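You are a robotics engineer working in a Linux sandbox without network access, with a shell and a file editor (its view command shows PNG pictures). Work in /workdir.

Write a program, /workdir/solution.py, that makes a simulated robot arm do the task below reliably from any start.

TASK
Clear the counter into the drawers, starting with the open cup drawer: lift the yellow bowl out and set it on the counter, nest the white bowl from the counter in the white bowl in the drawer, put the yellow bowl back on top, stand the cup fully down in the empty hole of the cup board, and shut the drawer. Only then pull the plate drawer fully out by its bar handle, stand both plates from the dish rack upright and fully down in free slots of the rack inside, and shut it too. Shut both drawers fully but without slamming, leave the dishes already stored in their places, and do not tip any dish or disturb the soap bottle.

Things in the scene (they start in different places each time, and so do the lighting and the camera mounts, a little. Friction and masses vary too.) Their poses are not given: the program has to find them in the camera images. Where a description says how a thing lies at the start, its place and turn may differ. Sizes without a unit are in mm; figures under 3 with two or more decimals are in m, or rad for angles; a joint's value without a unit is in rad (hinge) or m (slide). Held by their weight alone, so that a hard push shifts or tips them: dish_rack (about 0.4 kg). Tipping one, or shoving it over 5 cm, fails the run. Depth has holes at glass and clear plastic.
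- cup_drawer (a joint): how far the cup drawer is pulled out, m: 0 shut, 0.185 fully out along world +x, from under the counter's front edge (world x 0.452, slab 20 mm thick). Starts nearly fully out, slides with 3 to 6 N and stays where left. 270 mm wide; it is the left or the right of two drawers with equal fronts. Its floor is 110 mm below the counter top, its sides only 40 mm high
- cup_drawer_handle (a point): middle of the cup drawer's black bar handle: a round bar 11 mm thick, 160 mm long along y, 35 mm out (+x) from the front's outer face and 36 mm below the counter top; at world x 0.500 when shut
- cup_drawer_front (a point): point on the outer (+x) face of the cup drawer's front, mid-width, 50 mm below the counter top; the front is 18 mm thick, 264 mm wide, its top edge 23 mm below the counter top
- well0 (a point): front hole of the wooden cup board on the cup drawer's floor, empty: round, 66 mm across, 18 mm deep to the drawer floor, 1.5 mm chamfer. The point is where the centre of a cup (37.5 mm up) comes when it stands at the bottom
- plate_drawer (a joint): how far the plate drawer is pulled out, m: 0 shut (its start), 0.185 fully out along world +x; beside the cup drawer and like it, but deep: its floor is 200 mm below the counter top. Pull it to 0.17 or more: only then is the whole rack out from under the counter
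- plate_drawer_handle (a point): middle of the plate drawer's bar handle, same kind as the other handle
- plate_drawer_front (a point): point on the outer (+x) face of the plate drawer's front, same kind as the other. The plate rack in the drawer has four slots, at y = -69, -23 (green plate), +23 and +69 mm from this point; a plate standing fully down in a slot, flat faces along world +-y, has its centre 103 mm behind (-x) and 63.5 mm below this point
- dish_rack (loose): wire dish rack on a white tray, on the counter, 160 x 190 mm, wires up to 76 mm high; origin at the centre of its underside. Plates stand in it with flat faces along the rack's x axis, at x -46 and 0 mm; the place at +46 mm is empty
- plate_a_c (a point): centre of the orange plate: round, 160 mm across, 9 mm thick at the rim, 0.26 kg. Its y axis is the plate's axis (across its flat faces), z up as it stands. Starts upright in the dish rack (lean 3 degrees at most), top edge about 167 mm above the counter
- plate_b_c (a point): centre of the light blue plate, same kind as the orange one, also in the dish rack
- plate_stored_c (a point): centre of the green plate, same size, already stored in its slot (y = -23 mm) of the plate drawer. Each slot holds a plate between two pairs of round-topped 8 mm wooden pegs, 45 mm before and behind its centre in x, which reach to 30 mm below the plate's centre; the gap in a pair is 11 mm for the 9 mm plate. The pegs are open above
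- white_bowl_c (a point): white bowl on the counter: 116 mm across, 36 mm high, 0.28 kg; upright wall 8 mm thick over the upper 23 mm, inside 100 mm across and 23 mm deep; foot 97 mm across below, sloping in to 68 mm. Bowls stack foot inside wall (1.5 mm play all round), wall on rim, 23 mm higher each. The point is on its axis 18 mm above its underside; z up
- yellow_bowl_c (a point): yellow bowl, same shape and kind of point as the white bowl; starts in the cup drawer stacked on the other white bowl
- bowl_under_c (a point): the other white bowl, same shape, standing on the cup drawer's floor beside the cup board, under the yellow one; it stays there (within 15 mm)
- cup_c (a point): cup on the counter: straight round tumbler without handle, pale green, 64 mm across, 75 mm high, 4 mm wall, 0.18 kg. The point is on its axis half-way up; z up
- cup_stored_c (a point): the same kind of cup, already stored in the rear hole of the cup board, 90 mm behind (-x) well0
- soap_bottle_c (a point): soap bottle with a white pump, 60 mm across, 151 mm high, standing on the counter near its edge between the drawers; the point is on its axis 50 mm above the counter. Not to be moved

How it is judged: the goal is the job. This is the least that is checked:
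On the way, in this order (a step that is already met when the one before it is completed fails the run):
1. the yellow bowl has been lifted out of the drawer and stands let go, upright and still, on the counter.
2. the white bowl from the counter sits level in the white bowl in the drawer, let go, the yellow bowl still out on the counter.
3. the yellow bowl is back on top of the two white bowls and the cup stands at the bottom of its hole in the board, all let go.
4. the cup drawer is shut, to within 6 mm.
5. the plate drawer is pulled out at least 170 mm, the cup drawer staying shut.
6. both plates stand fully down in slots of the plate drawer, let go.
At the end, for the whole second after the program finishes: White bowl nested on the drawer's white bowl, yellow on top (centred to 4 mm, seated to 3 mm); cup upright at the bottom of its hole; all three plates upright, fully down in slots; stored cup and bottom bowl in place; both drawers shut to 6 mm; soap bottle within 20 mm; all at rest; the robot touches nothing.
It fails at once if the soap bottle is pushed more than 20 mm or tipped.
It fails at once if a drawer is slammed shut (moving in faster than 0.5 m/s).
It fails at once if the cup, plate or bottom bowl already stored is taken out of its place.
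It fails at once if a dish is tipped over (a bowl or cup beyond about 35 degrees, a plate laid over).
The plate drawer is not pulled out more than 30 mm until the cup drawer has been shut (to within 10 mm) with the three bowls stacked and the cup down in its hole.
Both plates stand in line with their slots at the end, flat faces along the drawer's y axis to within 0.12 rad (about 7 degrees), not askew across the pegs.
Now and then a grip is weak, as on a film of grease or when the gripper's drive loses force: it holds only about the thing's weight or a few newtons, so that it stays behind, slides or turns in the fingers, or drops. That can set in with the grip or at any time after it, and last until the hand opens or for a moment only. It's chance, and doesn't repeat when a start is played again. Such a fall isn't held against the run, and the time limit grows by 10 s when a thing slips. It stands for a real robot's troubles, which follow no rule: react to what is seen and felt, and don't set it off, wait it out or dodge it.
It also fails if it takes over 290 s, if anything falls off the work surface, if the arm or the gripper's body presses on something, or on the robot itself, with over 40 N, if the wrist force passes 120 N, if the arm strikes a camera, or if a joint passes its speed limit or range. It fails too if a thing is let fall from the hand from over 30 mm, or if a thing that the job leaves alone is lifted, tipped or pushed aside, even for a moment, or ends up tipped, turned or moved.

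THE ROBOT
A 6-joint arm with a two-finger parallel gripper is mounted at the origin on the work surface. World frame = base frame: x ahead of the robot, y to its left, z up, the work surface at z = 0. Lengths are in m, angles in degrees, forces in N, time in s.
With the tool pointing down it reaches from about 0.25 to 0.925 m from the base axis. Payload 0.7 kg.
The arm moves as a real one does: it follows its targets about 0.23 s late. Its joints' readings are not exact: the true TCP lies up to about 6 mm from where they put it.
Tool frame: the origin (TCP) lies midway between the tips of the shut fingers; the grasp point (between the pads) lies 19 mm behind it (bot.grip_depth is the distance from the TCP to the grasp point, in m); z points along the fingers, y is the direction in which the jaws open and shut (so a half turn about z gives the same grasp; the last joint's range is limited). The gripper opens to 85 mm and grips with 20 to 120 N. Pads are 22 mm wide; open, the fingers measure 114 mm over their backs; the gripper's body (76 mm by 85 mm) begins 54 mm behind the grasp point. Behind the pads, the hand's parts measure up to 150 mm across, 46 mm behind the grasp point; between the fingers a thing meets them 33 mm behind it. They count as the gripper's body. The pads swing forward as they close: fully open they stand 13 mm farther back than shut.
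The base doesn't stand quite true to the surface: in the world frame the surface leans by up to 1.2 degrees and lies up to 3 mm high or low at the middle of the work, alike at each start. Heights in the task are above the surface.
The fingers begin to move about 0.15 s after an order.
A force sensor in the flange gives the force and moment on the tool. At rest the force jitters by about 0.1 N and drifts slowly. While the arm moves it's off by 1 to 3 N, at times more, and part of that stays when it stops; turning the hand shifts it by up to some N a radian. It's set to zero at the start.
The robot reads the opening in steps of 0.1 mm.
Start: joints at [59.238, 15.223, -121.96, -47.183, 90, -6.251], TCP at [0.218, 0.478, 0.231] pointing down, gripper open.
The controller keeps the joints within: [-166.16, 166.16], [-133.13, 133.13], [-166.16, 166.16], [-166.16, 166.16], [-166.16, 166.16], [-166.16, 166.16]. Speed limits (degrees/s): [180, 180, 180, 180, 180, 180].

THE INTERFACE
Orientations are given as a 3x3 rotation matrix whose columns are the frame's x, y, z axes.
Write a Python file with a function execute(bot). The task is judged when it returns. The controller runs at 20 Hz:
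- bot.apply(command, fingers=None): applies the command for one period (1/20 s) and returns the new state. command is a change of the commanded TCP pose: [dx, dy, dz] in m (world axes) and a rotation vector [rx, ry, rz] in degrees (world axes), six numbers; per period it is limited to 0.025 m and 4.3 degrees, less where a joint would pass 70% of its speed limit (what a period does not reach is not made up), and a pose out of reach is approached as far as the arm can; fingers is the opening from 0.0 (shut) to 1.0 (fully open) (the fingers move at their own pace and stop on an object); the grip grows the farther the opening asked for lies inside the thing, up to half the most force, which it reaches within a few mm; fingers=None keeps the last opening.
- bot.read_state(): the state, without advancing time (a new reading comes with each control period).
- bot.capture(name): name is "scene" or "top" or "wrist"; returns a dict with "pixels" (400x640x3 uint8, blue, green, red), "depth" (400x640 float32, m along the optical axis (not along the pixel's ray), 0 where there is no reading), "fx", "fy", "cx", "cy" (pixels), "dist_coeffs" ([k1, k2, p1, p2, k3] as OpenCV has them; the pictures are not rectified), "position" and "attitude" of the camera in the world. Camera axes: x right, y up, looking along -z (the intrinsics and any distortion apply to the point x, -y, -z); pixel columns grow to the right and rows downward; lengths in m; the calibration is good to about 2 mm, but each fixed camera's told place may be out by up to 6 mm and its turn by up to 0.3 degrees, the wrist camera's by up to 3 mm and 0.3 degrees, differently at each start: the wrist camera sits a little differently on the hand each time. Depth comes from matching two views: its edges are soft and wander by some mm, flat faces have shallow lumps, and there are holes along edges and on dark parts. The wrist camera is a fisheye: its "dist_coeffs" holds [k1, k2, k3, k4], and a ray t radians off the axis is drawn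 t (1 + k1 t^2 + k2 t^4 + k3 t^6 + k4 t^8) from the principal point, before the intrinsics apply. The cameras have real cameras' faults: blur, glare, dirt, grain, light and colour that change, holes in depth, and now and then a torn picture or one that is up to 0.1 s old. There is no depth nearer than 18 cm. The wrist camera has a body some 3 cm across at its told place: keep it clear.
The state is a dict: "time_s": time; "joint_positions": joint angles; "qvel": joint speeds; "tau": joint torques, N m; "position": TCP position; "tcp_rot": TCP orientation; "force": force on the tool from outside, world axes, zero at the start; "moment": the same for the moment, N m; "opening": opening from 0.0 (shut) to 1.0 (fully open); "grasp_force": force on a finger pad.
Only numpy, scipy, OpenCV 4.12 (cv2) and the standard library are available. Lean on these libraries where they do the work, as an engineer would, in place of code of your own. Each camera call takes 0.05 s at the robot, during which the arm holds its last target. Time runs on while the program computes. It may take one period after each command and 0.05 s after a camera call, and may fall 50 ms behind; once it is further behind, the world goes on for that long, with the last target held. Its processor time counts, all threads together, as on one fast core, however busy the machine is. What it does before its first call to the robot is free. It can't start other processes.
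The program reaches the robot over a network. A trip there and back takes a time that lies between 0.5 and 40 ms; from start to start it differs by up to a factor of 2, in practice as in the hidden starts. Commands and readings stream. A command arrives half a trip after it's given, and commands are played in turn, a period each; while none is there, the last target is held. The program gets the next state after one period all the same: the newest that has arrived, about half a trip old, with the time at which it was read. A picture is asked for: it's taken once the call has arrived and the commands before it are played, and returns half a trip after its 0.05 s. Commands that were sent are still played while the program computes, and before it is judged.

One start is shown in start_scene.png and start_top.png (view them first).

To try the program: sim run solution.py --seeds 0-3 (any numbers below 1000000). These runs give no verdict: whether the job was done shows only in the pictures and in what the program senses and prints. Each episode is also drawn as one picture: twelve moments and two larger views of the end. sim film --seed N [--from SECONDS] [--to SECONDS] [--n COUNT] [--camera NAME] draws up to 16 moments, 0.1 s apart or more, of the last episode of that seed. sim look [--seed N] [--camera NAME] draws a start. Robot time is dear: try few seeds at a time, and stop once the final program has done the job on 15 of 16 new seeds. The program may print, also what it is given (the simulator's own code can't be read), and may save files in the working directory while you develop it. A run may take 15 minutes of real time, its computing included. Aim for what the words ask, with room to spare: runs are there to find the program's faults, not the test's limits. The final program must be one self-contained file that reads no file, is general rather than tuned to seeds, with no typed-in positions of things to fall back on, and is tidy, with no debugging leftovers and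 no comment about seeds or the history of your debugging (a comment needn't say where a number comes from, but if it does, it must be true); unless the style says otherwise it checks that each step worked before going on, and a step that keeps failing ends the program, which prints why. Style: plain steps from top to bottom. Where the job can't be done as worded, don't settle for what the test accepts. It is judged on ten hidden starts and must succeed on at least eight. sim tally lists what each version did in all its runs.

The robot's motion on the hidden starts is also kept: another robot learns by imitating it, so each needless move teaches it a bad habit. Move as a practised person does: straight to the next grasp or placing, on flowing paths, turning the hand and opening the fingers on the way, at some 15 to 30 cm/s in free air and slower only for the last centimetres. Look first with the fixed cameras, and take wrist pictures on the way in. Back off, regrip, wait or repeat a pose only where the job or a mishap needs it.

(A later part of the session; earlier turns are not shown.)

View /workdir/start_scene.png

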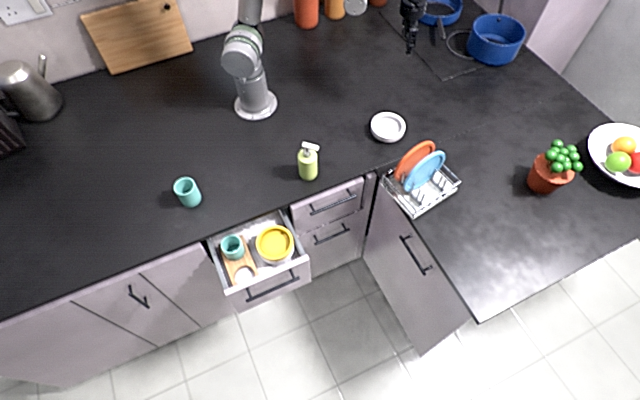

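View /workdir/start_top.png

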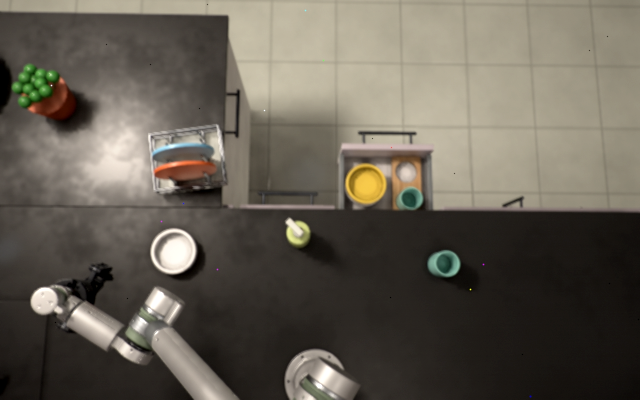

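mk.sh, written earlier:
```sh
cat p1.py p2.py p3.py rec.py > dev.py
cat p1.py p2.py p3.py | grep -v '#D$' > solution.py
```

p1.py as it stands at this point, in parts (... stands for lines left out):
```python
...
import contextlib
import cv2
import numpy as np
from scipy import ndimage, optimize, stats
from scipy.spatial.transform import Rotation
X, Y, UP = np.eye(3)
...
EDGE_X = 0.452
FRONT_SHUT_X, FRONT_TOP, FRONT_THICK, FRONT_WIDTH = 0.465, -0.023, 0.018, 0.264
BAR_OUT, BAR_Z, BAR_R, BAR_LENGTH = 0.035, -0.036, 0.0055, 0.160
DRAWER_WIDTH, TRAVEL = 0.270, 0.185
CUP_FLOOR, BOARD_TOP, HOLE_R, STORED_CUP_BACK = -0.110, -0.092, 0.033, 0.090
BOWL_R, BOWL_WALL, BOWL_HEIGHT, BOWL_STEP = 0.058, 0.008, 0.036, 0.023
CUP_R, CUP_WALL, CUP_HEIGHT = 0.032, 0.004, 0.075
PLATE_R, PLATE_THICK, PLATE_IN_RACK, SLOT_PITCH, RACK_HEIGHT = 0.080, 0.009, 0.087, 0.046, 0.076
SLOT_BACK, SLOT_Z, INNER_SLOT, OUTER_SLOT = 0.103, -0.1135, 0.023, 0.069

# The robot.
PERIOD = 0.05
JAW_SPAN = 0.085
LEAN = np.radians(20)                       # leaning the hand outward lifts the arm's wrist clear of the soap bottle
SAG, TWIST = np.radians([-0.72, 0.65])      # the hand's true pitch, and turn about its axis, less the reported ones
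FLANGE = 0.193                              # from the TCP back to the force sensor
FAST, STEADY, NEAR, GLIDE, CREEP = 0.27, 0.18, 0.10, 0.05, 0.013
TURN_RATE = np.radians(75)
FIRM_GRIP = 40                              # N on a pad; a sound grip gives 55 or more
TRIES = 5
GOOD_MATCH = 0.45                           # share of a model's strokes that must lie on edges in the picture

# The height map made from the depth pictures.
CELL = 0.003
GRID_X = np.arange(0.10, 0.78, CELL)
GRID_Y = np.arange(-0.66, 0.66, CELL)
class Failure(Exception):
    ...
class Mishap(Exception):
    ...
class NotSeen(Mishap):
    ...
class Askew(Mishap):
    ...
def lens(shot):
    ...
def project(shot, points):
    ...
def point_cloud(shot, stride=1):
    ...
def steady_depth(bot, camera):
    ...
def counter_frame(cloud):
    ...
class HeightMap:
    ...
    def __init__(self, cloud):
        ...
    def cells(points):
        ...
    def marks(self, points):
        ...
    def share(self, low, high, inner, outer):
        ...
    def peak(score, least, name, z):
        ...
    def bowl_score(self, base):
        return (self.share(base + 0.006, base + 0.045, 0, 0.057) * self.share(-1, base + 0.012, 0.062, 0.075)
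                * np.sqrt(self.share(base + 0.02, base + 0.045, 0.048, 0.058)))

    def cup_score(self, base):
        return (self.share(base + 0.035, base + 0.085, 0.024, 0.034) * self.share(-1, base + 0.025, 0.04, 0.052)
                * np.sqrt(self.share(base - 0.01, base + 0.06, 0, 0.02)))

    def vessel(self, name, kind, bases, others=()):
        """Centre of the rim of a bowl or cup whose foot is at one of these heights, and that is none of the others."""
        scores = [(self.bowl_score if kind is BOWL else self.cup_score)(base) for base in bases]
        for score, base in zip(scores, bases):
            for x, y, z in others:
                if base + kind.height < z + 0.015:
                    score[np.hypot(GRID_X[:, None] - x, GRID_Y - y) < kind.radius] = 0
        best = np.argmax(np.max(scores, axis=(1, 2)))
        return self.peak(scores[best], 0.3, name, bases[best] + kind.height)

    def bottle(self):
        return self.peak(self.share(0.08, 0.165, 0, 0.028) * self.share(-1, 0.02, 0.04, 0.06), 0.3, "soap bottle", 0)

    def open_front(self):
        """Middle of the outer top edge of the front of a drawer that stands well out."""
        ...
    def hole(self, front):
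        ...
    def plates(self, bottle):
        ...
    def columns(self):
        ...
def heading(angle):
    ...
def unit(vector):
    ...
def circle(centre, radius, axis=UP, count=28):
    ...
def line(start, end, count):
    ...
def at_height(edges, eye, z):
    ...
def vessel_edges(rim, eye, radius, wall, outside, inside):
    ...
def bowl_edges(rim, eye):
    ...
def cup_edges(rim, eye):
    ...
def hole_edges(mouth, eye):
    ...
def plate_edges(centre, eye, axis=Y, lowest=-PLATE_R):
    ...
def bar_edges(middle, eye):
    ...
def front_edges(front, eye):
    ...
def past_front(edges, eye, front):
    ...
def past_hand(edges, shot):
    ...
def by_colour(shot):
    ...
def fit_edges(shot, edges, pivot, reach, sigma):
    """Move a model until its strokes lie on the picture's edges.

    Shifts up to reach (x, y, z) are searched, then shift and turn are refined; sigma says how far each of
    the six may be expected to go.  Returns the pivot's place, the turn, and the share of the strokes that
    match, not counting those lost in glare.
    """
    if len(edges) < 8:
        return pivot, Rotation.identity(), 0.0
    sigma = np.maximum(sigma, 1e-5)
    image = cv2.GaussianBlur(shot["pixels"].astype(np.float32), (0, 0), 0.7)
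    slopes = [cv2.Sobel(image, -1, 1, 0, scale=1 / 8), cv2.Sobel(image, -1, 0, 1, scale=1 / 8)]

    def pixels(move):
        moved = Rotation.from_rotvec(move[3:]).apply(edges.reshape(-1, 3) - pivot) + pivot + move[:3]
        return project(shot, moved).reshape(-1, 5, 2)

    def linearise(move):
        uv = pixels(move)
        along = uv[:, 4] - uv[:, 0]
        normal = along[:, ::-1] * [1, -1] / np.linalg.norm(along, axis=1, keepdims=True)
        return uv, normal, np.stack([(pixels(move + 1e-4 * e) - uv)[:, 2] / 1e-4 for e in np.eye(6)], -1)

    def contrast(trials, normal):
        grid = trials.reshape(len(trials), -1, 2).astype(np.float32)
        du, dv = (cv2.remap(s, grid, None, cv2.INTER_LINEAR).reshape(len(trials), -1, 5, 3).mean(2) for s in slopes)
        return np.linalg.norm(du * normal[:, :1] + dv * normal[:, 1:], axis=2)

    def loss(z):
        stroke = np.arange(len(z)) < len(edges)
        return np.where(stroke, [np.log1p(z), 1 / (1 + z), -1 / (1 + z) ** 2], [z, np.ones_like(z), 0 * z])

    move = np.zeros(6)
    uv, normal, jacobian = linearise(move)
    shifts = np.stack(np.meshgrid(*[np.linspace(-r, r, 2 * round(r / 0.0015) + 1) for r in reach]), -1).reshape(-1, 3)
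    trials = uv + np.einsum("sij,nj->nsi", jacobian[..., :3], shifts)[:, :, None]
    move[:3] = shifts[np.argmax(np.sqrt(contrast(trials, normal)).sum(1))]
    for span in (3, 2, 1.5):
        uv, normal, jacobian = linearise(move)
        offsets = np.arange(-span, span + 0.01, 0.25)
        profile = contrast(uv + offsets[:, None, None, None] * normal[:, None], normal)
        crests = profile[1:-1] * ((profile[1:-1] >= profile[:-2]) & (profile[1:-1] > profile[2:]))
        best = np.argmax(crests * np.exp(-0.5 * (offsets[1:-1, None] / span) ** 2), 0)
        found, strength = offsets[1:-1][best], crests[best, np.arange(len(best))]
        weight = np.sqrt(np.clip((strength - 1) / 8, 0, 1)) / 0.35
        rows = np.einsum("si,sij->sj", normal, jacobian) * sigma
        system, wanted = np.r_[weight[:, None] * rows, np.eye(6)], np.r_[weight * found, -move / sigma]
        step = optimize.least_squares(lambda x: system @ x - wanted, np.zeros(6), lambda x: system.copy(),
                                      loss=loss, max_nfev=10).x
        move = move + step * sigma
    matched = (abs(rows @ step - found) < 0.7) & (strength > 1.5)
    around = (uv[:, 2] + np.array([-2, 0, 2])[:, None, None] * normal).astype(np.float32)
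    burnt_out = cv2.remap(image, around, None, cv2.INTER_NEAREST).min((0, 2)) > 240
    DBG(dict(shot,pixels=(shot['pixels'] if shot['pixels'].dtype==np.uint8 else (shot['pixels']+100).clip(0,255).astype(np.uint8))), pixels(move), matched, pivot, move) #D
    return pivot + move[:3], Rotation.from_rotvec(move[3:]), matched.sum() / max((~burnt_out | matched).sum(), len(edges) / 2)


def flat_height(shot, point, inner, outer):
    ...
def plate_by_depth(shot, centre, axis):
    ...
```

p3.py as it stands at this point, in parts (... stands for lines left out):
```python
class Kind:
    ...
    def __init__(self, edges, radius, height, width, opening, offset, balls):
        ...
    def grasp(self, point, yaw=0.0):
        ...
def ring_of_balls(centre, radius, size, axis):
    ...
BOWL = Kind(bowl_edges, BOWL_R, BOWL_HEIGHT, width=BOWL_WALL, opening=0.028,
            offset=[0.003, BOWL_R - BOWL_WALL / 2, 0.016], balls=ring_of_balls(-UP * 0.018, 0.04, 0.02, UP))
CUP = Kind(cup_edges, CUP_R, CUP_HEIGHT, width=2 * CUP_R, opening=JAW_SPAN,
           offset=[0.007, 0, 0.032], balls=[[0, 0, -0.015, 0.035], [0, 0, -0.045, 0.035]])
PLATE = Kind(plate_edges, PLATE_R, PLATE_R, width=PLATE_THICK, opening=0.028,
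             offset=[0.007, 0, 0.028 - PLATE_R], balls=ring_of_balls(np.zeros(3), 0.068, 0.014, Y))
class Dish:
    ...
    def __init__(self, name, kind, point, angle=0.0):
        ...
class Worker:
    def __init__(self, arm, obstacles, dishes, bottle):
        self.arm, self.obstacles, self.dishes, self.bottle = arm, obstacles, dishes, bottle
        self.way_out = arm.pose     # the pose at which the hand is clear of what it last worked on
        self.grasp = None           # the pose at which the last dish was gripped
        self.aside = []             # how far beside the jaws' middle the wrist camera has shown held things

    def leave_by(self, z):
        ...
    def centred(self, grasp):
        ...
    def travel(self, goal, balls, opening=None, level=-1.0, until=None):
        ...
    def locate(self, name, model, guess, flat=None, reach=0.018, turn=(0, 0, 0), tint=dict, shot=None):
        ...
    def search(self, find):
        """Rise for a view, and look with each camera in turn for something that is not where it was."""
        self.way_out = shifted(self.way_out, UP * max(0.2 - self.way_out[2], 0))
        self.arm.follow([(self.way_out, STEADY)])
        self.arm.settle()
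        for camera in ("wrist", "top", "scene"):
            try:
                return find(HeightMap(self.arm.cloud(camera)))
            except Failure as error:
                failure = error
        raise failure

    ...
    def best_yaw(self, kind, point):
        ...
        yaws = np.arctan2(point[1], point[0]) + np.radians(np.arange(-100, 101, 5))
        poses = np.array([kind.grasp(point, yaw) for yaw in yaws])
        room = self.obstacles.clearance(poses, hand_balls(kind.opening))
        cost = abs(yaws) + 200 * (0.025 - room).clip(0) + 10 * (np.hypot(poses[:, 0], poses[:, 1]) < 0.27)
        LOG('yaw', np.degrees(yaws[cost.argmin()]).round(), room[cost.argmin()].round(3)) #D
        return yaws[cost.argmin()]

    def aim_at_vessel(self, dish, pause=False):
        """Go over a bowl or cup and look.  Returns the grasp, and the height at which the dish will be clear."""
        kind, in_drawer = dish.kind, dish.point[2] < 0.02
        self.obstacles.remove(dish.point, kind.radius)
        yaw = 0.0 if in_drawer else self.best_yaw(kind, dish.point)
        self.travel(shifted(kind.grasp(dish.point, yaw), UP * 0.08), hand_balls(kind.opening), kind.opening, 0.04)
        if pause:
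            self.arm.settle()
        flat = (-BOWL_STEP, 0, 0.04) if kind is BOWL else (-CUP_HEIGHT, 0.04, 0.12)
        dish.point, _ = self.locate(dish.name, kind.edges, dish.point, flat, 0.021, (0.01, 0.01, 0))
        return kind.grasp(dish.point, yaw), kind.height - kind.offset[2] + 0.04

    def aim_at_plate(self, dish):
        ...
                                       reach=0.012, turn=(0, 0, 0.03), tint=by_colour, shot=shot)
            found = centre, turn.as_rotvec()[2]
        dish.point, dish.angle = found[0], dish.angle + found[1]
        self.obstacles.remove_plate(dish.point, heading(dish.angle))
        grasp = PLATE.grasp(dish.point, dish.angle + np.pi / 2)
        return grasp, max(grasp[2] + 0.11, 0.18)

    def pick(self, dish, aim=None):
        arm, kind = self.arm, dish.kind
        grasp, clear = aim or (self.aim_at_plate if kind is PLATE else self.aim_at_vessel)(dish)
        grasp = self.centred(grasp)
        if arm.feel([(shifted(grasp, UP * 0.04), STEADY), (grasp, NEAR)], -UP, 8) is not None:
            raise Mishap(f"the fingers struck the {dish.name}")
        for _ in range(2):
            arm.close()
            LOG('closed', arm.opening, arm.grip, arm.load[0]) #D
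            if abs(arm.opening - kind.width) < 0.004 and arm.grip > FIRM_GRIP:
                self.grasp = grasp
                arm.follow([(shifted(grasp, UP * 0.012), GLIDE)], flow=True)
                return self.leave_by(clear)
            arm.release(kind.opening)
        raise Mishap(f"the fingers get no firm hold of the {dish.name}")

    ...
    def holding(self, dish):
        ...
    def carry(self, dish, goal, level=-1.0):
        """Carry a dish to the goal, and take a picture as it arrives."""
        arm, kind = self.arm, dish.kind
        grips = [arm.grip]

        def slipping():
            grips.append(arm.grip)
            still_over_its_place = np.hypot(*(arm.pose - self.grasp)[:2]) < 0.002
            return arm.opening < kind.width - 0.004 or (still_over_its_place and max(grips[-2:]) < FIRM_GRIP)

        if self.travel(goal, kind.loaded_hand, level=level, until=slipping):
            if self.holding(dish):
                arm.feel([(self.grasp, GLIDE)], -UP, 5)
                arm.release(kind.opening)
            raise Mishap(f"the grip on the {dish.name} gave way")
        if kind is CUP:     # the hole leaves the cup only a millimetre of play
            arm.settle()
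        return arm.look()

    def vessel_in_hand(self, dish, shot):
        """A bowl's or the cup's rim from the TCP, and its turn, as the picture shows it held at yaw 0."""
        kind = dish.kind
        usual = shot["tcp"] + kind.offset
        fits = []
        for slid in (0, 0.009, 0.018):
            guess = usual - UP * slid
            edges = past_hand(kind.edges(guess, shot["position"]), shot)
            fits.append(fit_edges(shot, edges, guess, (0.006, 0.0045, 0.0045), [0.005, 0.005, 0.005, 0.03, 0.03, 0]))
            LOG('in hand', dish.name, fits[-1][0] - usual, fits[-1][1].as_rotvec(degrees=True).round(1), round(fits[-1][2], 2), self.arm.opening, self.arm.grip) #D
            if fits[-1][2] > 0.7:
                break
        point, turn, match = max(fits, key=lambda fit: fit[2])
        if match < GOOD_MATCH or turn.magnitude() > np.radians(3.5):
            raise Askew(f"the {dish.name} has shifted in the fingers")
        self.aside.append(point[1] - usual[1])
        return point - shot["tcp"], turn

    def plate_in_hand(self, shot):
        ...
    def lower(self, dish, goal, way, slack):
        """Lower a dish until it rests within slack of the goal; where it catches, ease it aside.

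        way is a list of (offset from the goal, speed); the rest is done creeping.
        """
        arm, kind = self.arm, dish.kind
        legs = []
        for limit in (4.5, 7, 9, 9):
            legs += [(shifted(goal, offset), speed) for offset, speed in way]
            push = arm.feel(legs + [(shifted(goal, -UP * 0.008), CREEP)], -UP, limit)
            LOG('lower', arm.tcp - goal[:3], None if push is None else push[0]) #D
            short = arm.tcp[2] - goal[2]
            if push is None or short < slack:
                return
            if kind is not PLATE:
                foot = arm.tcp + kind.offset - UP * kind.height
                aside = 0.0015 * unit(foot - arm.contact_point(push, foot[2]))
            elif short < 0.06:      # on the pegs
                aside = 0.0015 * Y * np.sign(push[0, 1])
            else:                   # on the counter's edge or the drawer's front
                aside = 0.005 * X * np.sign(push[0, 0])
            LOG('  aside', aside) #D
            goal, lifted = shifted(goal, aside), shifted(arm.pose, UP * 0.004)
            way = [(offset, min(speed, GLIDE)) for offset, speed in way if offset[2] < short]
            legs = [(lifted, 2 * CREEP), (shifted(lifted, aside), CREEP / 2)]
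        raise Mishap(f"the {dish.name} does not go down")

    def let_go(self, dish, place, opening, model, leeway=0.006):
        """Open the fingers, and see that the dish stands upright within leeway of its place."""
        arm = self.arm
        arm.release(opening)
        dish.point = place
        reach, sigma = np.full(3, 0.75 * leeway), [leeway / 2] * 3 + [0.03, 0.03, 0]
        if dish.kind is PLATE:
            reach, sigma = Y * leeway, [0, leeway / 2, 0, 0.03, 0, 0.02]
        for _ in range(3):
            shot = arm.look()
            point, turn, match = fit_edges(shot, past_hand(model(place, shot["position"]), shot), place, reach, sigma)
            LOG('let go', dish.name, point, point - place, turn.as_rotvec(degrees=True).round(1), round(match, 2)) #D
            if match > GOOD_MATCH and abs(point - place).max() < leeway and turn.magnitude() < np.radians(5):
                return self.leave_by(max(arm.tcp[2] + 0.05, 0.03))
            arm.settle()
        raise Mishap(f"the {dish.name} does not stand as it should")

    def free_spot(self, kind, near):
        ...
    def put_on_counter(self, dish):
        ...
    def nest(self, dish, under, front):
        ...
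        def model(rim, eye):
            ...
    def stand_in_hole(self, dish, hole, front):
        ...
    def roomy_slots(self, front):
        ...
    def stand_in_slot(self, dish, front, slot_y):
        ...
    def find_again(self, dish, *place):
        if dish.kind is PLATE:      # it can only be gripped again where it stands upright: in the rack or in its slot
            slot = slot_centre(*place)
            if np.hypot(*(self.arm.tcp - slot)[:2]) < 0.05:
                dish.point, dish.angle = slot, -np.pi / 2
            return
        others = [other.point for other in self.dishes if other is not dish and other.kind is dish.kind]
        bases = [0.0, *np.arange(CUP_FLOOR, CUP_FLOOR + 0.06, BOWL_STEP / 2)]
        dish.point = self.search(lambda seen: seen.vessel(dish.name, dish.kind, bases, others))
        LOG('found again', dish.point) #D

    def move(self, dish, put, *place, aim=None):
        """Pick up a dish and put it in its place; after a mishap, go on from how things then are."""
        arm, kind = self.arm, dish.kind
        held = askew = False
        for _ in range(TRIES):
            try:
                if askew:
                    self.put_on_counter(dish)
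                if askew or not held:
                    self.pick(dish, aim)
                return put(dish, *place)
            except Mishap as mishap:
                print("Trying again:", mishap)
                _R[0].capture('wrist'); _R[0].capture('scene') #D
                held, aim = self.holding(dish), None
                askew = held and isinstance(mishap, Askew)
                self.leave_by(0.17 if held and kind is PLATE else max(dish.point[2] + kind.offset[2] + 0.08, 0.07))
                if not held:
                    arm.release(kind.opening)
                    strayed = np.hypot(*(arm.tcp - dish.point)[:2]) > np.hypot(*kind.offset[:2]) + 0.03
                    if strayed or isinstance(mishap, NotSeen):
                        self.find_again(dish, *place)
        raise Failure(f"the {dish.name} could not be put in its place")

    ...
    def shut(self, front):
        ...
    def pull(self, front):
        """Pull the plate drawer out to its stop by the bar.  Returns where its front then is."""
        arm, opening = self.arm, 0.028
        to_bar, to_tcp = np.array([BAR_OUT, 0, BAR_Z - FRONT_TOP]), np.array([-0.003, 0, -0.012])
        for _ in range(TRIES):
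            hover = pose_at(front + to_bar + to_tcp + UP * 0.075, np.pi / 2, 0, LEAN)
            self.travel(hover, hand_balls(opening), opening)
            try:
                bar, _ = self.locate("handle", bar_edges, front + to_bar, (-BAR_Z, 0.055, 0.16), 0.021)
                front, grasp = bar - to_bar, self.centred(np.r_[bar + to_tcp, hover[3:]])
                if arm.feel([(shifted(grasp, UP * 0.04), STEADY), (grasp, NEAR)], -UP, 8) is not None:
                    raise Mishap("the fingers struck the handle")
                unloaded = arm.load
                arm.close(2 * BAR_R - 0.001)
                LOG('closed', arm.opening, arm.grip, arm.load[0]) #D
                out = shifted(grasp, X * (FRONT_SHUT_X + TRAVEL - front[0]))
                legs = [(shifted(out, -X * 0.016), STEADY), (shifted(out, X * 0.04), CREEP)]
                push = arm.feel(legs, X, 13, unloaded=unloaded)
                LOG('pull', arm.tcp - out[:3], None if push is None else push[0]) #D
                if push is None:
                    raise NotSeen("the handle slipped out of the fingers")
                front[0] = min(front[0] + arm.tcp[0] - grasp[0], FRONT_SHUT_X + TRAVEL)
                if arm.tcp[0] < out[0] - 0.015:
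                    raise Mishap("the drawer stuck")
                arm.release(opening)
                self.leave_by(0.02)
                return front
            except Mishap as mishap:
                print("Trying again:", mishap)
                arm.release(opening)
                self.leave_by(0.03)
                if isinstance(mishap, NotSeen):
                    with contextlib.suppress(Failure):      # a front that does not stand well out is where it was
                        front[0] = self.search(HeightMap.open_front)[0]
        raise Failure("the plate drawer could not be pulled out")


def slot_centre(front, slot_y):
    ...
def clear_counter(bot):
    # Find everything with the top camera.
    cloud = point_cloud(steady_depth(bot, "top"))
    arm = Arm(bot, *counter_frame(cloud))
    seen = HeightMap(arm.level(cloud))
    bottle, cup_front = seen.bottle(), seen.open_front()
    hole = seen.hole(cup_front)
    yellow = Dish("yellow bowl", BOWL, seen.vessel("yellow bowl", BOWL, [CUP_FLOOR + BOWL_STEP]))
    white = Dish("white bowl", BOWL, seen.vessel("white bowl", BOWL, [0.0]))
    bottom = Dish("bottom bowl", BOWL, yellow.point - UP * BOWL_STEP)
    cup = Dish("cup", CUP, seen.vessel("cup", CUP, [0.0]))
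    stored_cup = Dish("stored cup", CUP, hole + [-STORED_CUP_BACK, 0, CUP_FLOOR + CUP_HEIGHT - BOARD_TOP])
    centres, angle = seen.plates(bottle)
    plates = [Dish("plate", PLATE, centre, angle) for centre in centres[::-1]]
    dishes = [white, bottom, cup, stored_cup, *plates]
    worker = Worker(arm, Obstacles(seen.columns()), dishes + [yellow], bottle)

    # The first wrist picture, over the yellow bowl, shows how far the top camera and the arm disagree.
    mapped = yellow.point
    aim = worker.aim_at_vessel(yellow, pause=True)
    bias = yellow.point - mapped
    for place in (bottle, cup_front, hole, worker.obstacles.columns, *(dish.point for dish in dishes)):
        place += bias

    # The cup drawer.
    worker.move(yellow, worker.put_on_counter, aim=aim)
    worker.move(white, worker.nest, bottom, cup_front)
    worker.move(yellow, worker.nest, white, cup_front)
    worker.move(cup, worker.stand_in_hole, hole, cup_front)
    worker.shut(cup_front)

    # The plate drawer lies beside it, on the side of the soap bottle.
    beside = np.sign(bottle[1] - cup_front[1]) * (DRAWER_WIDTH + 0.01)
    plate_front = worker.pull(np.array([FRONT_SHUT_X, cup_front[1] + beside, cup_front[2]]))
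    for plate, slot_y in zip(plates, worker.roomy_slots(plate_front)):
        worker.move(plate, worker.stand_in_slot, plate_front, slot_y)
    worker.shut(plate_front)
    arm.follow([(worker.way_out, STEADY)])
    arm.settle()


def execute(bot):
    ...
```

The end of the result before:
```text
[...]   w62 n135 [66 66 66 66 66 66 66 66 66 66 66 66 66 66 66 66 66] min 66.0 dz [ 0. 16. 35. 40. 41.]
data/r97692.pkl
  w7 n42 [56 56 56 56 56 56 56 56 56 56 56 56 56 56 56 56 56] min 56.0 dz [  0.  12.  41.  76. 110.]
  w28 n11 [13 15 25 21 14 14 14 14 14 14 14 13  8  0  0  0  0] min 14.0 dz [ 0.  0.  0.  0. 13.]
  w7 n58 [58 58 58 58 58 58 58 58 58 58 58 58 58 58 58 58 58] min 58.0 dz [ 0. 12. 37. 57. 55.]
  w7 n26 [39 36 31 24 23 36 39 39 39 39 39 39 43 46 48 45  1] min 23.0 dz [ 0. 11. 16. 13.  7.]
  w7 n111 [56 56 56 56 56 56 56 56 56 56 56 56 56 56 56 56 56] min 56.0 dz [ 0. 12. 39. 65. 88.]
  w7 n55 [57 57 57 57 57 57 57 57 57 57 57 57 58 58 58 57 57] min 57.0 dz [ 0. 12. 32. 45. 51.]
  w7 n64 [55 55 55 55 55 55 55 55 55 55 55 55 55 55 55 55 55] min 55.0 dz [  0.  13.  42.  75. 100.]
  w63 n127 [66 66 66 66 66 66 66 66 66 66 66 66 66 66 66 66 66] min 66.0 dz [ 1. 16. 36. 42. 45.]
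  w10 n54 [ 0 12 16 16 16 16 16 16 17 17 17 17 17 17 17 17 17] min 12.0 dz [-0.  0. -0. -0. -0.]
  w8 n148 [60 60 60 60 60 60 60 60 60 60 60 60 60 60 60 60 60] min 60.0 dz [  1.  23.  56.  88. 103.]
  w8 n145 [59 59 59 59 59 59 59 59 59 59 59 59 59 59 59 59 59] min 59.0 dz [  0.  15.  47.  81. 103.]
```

```bash
cd /workdir; cp p1.py p1.bak; cp p3.py p3.bak; cat viz.py | head -30; python3 - <<'E'
def sub(f,a,b):
    s=open(f).read(); assert s.count(a)==1,(a,s.count(a)); open(f,'w').write(s.replace(a,b))
sub('p1.py',"FIRM_GRIP = 40                              # N on a pad; a sound grip gives 55 or more","FIRM_GRIP = 46                              # N on a pad; a sound grip gives about 55 to 65")
sub('p1.py',"""    matched = (abs(rows @ step - found) < 0.7) & (strength > 1.5)
""","""    grain = np.percentile(contrast(uv + np.arange(-12, 13, 2)[:, None, None, None] * normal[:, None], normal), 35)
    matched = (abs(rows @ step - found) < 0.7) & (strength > max(2, 2.5 * grain))
    OLD = ((abs(rows @ step - found) < 0.7) & (strength > 1.5)).mean(); LOG('     old', round(OLD, 2), 'grain', round(grain, 2)) #D
""")
sub('p1.py','''    def vessel(self, name, kind, bases, others=()):
        """Centre of the rim of a bowl or cup whose foot is at one of these heights, and that is none of the others."""
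        scores = [(self.bowl_score if kind is BOWL else self.cup_score)(base) for base in bases]
        for score, base in zip(scores, bases):
            for x, y, z in others:
                if base + kind.height < z + 0.015:
                    score[np.hypot(GRID_X[:, None] - x, GRID_Y - y) < kind.radius] = 0
        best = np.argmax(np.max(scores, axis=(1, 2)))
        return self.peak(scores[best], 0.3, name, bases[best] + kind.height)
''','''    def vessel(self, name, kind, bases, taken=(), least=0.3):
        """Centre of the rim of a bowl or cup whose foot is at one of these heights.

        taken lists the room that other things fill, as (x, y, top, radius).
        """
        scores = [(self.bowl_score if kind is BOWL else self.cup_score)(base) for base in bases]
        for score, base in zip(scores, bases):
            for x, y, top, radius in taken:
                if base + kind.height < top + 0.015:
                    score[np.hypot(GRID_X[:, None] - x, GRID_Y - y) < radius] = 0
        best = np.argmax(np.max(scores, axis=(1, 2)))
        return self.peak(scores[best], least, name, bases[best] + kind.height)
''')
sub('p3.py',"""        self.grasp = None           # the pose at which the last dish was gripped
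""","""        self.grasp = arm.pose       # the hand's pose when the dish being moved last stood on something
""")
sub('p3.py',"""            try:
                return find(HeightMap(self.arm.cloud(camera)))
""","""            cloud = self.arm.cloud(camera)
            counter = cloud[(cloud[:, 0] < EDGE_X - 0.02) & (abs(cloud[:, 2]) < 0.02), 2]
            level = np.median(counter) if len(counter) > 100 else 0.0
            try:
                return find(HeightMap(cloud - UP * level)) + UP * self.bottle[2]
""")
sub('p3.py',"""    def aim_at_vessel(self, dish, pause=False):""","""    def aim_at_vessel(self, dish, pause):""")
sub('p3.py','''    def pick(self, dish, aim=None):
        arm, kind = self.arm, dish.kind
        grasp, clear = aim or (self.aim_at_plate if kind is PLATE else self.aim_at_vessel)(dish)
        grasp = self.centred(grasp)
''','''    def aim_at(self, dish, pause=False):
        return self.aim_at_plate(dish) if dish.kind is PLATE else self.aim_at_vessel(dish, pause)

    def pick(self, dish, grasp, clear):
        arm, kind = self.arm, dish.kind
        self.grasp = grasp = self.centred(grasp)
''')
sub('p3.py','''                self.grasp = grasp
                arm.follow([(shifted(grasp, UP * 0.012), GLIDE)], flow=True)
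''','''                arm.follow([(shifted(grasp, UP * 0.012), GLIDE)], until=lambda: arm.grip < FIRM_GRIP, flow=True)
''')
sub('p3.py','''            if self.holding(dish):
                arm.feel([(self.grasp, GLIDE)], -UP, 5)
                arm.release(kind.opening)
            raise Mishap(f"the grip on the {dish.name} gave way")
        if kind is CUP:     # the hole leaves the cup only a millimetre of play
            arm.settle()
        return arm.look()
''','''            if self.holding(dish):      # put it back, to be gripped afresh
                if arm.pose[2] > self.grasp[2] + 0.012:
                    arm.feel([(shifted(self.grasp, UP * 0.008), GLIDE)], -UP, 4)
                arm.release(kind.opening)
            raise Mishap(f"the grip on the {dish.name} gave way")
        if kind is CUP:     # the hole leaves the cup only a millimetre of play
            arm.settle()
        if not self.holding(dish):
            raise Mishap(f"the {dish.name} slipped out of the fingers")
        return arm.look()
''')
sub('p3.py',"""            if fits[-1][2] > 0.7:
""","""            if fits[-1][2] > 0.6:
""")
sub('p3.py',"-UP * 0.008), CREEP)], -UP, limit)","-UP * 0.018), CREEP)], -UP, limit)")
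sub('p3.py',"if push is None or short < slack:","if push is None or short < slack or not self.holding(dish):")
sub('p3.py',"""        dish.point = place
        reach""","""        dish.point, self.grasp = place, arm.pose
        reach""")
sub('p3.py','''        others = [other.point for other in self.dishes if other is not dish and other.kind is dish.kind]
        bases = [0.0, *np.arange(CUP_FLOOR, CUP_FLOOR + 0.06, BOWL_STEP / 2)]
        dish.point = self.search(lambda seen: seen.vessel(dish.name, dish.kind, bases, others))
''','''        taken = [(*other.point, RACK_R if other.kind is PLATE else other.kind.radius) for other in self.dishes
                 if other is not dish and other.kind in (dish.kind, PLATE)]
        bases = [0.0, *np.arange(CUP_FLOOR, CUP_FLOOR + 0.06, BOWL_STEP / 2)]
        dish.point = self.search(lambda seen: seen.vessel(dish.name, dish.kind, bases, taken, 0.45))
''')
sub('p1.py',"PLATE_R, PLATE_THICK, PLATE_IN_RACK, SLOT_PITCH, RACK_HEIGHT = 0.080, 0.009, 0.087, 0.046, 0.076","PLATE_R, PLATE_THICK, PLATE_IN_RACK, SLOT_PITCH = 0.080, 0.009, 0.087, 0.046\nRACK_R, RACK_HEIGHT = 0.124, 0.076")
sub('p3.py','''        for _ in range(TRIES):
            try:
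                if askew:
                    self.put_on_counter(dish)
                if askew or not held:
                    self.pick(dish, aim)
''','''        for attempt in range(TRIES):
            try:
                if askew:
                    self.put_on_counter(dish)
                if askew or not held:
                    self.pick(dish, *(aim or self.aim_at(dish, pause=attempt > 0)))
''')
sub('p3.py','''                    strayed = np.hypot(*(arm.tcp - dish.point)[:2]) > np.hypot(*kind.offset[:2]) + 0.03
                    if strayed or isinstance(mishap, NotSeen):
''','''                    if isinstance(mishap, NotSeen) or np.hypot(*(arm.tcp - self.grasp[:3])[:2]) > 0.03:
''')
sub('p3.py',"worker.aim_at_vessel(yellow, pause=True)","worker.aim_at(yellow, pause=True)")
E
sh mk.sh
cat > replay.py <<'E'
import sys
exec(open('off.py').read())
class RB:
    grip_depth=.019
    def __init__(s,k): s.log,s.shots,_=load(k);s.i=0;s.j=0;s.st=s.shots[0][2]
    def read_state(s): return s.st
    def apply(s,c,fingers=None):
        lim=s.shots[s.j][1] if s.j<len(s.shots) else len(s.log)
        if s.i<lim: s.st=s.log[s.i][2];s.i+=1
        return s.st
    def capture(s,n):
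        if s.j>=len(s.shots) or s.shots[s.j][0]!=n: raise SystemError('out of sync')
        _,s.i,s.st,c=s.shots[s.j];s.j+=1;return c
def LOG(*a): print('%.1f'%b.st['time_s'],*[round(float(x),4) if isinstance(x,(float,np.floating)) else x for x in a])
for k in sys.argv[1:]:
    b=RB(k);_R=[b];b.b=b;print('==',k)
    try: execute(b)
    except SystemError as e: print(e)
E
python3 replay.py 25062 42249 49793 | grep -vE "closed|lower|yaw|arc|slots|shut|pull"
```

```text
import cv2,numpy as np
def tile(shot,uv,good,size=460):
    p=uv.reshape(-1,2);c=(p.min(0)+p.max(0))/2;h=max((p.max(0)-p.min(0)).max()/2*1.25,25);k=size/(2*h)
    M=np.array([[k,0,size/2-k*c[0]],[0,k,size/2-k*c[1]]])
    im=cv2.warpAffine(shot['pixels'],M,(size,size),flags=cv2.INTER_CUBIC)
    for s,g in zip(uv,good):
        for q in s[1:4:1]@M[:,:2].T+M[:,2]: cv2.circle(im,tuple(np.rint(q).astype(int)),1,(255,0,255) if g else (0,0,255),-1 if g else 1)
    return im
def sheet(ims,name,n=4):
    while len(ims)%n: ims.append(0*ims[0])
    cv2.imwrite(name,np.vstack([np.hstack(ims[i:i+n]) for i in range(0,len(ims),n)]))

import pickle
def load(k):
    log,shots,F=pickle.load(open(f'data/r{k}.pkl','rb'))
    for c in [x[3] for x in shots]+[f[0] for f in F]:
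        if c['pixels'].ndim==1:
            c['pixels']=cv2.imdecode(c['pixels'],1)
            if 'depth' in c: c['depth']=c['depth'].astype(np.float32)/1e4
    return log,shots,F
== 25062
3.4      old 0.75 grain 6.58
3.4 yellow bowl [ 0.5343  0.1453 -0.0527] [-0.0037 -0.0017 -0.0017] [-0.1  0.2 -0. ] 0.61
7.2      old 0.91 grain 4.43
7.2 in hand yellow bowl [ 0.0014 -0.0004 -0.0012] [-0.8  0.3  0. ] 0.83 0.0066 57.6754
9.1      old 0.87 grain 4.83
9.1 let go yellow bowl [0.3705 0.151  0.0348] [0.0005 0.001  0.0005] [-0.3  0.9 -0. ] 0.85
10.9      old 0.71 grain 4.32
10.9 white bowl [0.3891 0.4085 0.0344] [ 0.0019 -0.0008  0.0001] [-0.4  0.2 -0. ] 0.71
15.2      old 0.81 grain 3.88
15.2 in hand white bowl [ 0.0006 -0.0001 -0.0017] [-0.6  1.1 -0. ] 0.7 0.0067 54.7524
15.2      old 0.69 grain 4.39
15.2 bottom bowl [ 0.5359  0.1457 -0.0752] [0.0017 0.0004 0.0005] [0. 0. 0.] 0.57
17.4      old 0.71 grain 5.28
17.4 let go white bowl [ 0.5354  0.1469 -0.0541] [-0.0005  0.0012 -0.0019] [-0.6  1.4 -0. ] 0.52
19.2      old 0.86 grain 6.16
19.2 yellow bowl [0.3714 0.1505 0.0349] [0.0014 0.0005 0.0006] [ 0.2 -0.1  0. ] 0.82
22.5      old 0.82 grain 3.79
22.5 in hand yellow bowl [ 0.0003 -0.0003 -0.001 ] [-0.4  0.3 -0. ] 0.73 0.0067 54.8279
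22.5      old 0.49 grain 4.52
22.5 white bowl [ 0.5382  0.1448 -0.0518] [ 0.0022 -0.0009  0.0005] [0. 0. 0.] 0.4
24.6    flat 0
24.6      old 0.54 grain 3.9
24.6 white bowl [ 0.5371  0.1449 -0.0522] [ 0.0011 -0.0008  0.    ] [-0. -0.  0.] 0.35
27.5    flat 0
27.5      old 0.38 grain 11.09
27.5 white bowl [ 0.5358  0.1457 -0.0542] [-0.0001 -0.     -0.002 ] [-0. -0.  0.] 0.34
32.3      old 0.83 grain 6.57
32.3 let go yellow bowl [ 0.5377  0.1456 -0.0305] [ 0.0018 -0.0001 -0.0013] [ 0.1  0.1 -0. ] 0.79
36.2    flat 0
36.2 cup [ 0.3723 -0.4007  0.0733] [0. 0. 0.] [0. 0. 0.] 0.0
43.3    flat 0
43.3 cup [ 0.3723 -0.4007  0.0733] [0. 0. 0.] [0. 0. 0.] 0.0
51.1    flat 0
51.1 cup [ 0.3723 -0.4007  0.0733] [0. 0. 0.] [0. 0. 0.] 0.0
Trying again: the wrist camera does not find the cup
out of sync
== 42249
3.6      old 0.79 grain 8.34
3.6 yellow bowl [ 0.5308  0.1432 -0.0529] [-0.0132 -0.0038 -0.0019] [-0.3 -0.3  0. ] 0.75
7.3      old 0.87 grain 3.82
7.3 in hand yellow bowl [ 0.0015 -0.0009 -0.0007] [-0.8 -0.3  0. ] 0.83 0.0069 56.3797
9.1      old 0.77 grain 4.45
9.1 let go yellow bowl [0.3704 0.1912 0.0352] [0.0004 0.0012 0.0011] [-0.1  0.2  0. ] 0.71
10.7      old 0.68 grain 2.43
10.7 white bowl [0.3219 0.3441 0.0354] [ 0.0042 -0.0002  0.0013] [ 0.2 -0.3 -0. ] 0.78
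14.5      old 0.89 grain 3.28
14.5 in hand white bowl [ 0.0011 -0.001  -0.0013] [-0.5  0.2 -0. ] 0.8 0.0068 54.2369
14.5      old 0.76 grain 7.0
14.5 bottom bowl [ 0.5324  0.1429 -0.0756] [ 0.0016 -0.0003  0.0003] [0. 0. 0.] 0.67
16.6      old 0.73 grain 2.98
16.6 let go white bowl [ 0.5322  0.1434 -0.053 ] [-0.0002  0.0005 -0.0003] [-0.1  0.1  0. ] 0.63
18.4      old 0.87 grain 7.53
18.4 yellow bowl [0.3714 0.1911 0.0352] [0.0014 0.0011 0.0011] [ 0.3 -0.2  0. ] 0.85
21.6      old 0.86 grain 4.08
21.6 in hand yellow bowl [ 0.0003 -0.0007 -0.0007] [-0.5  0.1  0. ] 0.84 0.0069 54.3105
21.6      old 0.56 grain 6.9
21.6 white bowl [ 0.5342  0.1429 -0.0525] [ 0.0018 -0.0001  0.0002] [ 0. -0.  0.] 0.48
23.7      old 0.79 grain 3.7
23.7 let go yellow bowl [ 0.5335  0.1429 -0.0297] [-0.0007  0.     -0.0002] [-0.2  0.1  0. ] 0.77
26.6      old 0.93 grain 3.09
26.6 cup [ 0.3538 -0.3702  0.073 ] [ 0.006   0.0085 -0.0001] [-0.3 -0.5 -0. ] 0.93
31.3      old 0.78 grain 2.8
31.3 in hand cup [-0.0006 -0.0006 -0.0008] [-0.4 -0.9 -0. ] 0.73 0.0627 65.7322
31.3      old 0.96 grain 2.44
31.3 hole [ 0.5788  0.0173 -0.0929] [0.006 0.003 0.001] [ 0. -0. -0.] 0.96
35.2      old 0.89 grain 4.19
35.2 let go cup [ 0.5786  0.0175 -0.0377] [-0.0002  0.0002 -0.0018] [ 0.   0.6 -0. ] 0.89
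42.4      old 0.96 grain 2.68
42.4 handle [ 0.4992 -0.2046 -0.0376] [-0.0008 -0.0078  0.0003] [0. 0. 0.] 0.96
50.4 by depth (array([ 0.0073,  0.0069, -0.0004]), np.float64(1.2))
55.9      old 0.9 grain 1.86
55.9 in hand plate [-0.     -0.0003 -0.    ] [0.  0.  0.1] 0.9 0.0079 59.2272
55.9      old 0.88 grain 2.22
55.9 drawer front [ 0.6499 -0.2064 -0.026 ] [ 0.0023 -0.0018 -0.0014] [ 0.  -0.   0.2] 0.88
59.5      old 0.89 grain 2.53
59.5 let go plate [ 0.5468 -0.1837 -0.1165] [0.     0.0001 0.    ] [0.3 0.  0.7] 0.89
63.0 by depth (array([ 0.0051,  0.0006, -0.0003]), np.float64(0.9))
68.3      old 0.9 grain 1.84
68.3 in hand plate [-0.     -0.0004 -0.    ] [-0.1  0.   0.1] 0.9 0.0079 59.0117
68.3      old 0.91 grain 2.04
68.3 drawer front [ 0.6498 -0.2068 -0.0259] [-0.0001 -0.0004  0.0001] [ 0.  -0.   0.2] 0.91
71.9      old 0.89 grain 3.27
71.9 let go plate [ 0.5466 -0.1382 -0.1164] [ 0.     -0.0001  0.    ] [0.5 0.  0.4] 0.89
Done.
== 49793
3.4      old 0.79 grain 7.18
3.4 yellow bowl [ 0.53    0.1462 -0.0602] [-0.002   0.0052 -0.0092] [-0.1 -0.1 -0. ] 0.76
7.5      old 0.79 grain 2.63
7.5 in hand yellow bowl [-0.0004  0.0015 -0.0022] [ 0.1  0.6 -0. ] 0.77 0.0069 57.3097
9.4      old 0.71 grain 3.24
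9.4 let go yellow bowl [0.2906 0.1701 0.0282] [0.0006 0.0001 0.0014] [ 0.2  1.6 -0. ] 0.69
10.9      old 0.72 grain 3.87
10.9 white bowl [0.3759 0.2985 0.028 ] [-0.0011 -0.0007  0.0012] [-0.   0.1  0. ] 0.74
14.7      old 0.7 grain 3.79
14.7 in hand white bowl [-0.0007  0.0011 -0.0024] [0.3 1.3 0. ] 0.68 0.0071 57.8713
14.7      old 0.72 grain 7.01
14.7 bottom bowl [ 0.5314  0.1459 -0.0824] [ 0.0014 -0.0003  0.0008] [0. 0. 0.] 0.72
16.9      old 0.69 grain 4.36
16.9 let go white bowl [ 0.5326  0.1463 -0.0604] [ 0.0012  0.0004 -0.001 ] [-0.1  1.2 -0. ] 0.62
19.1      old 0.85 grain 5.62
19.1 yellow bowl [0.2917 0.1697 0.0283] [ 0.0017 -0.0003  0.0015] [ 0.2 -0.  -0. ] 0.79
22.7      old 0.77 grain 3.56
22.7 in hand yellow bowl [-0.0013  0.0019 -0.0036] [ 1.   0.7 -0. ] 0.72 0.0068 55.9441
22.7      old 0.68 grain 7.66
22.7 white bowl [ 0.5339  0.1453 -0.0595] [ 0.0025 -0.0006 -0.0001] [-0.  0.  0.] 0.66
24.9      old 0.71 grain 3.83
24.9 let go yellow bowl [ 0.5348  0.1451 -0.0375] [ 0.001  -0.0002 -0.001 ] [-0.2  1.5 -0. ] 0.69
27.4      old 0.95 grain 2.51
27.4 cup [ 0.378  -0.2456  0.0664] [0.001  0.0041 0.0006] [ 0.1 -0.4  0. ] 0.95
31.8      old 0.75 grain 2.47
31.8 in hand cup [-0.0001  0.0005 -0.0008] [ 0.  -0.5 -0. ] 0.75 0.0617 65.3158
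31.8      old 0.96 grain 3.08
31.8 hole [ 0.5789  0.0203 -0.1002] [0.001  0.0031 0.001 ] [-0. -0. -0.] 0.91
35.7      old 0.83 grain 4.84
35.7 let go cup [ 0.5787  0.0203 -0.0447] [-0.0002  0.     -0.0015] [-0.2  0.5 -0. ] 0.81
42.8      old 0.96 grain 2.87
42.8 handle [ 0.4972 -0.1993 -0.0443] [-0.0028 -0.0055  0.0009] [0. 0. 0.] 0.96
50.4 by depth (array([ 0.0039,  0.0016, -0.0005]), np.float64(0.0))
55.5      old 0.76 grain 1.31
55.5 in hand plate [-0.     -0.0007 -0.    ] [0.  0.  0.2] 0.76 0.0079 58.9737
55.5      old 0.87 grain 2.19
55.5 drawer front [ 0.6482 -0.1985 -0.0329] [ 0.0025  0.0008 -0.0016] [ 0. -0. -0.] 0.87
59.2      old 1.0 grain 2.53
59.2 let go plate [ 0.5452 -0.1745 -0.1234] [-0.      0.0009 -0.    ] [-0.7 -0.  -0.2] 1.0
62.4 by depth (array([ 0.0026,  0.0002, -0.0004]), np.float64(-0.4))
67.4      old 0.76 grain 1.3
67.4 in hand plate [-0.     -0.0003 -0.    ] [-0.1  0.  -0. ] 0.76 0.0081 58.8963
67.4      old 0.78 grain 2.2
67.4 drawer front [ 0.6483 -0.1987 -0.0323] [ 0.0001 -0.0001  0.0007] [ 0. -0. -0.] 0.78
71.1      old 0.89 grain 2.52
71.1 let go plate [ 0.5453 -0.129  -0.1228] [ 0.      0.0006 -0.    ] [ 0.4 -0.   0. ] 0.89
Done.
```

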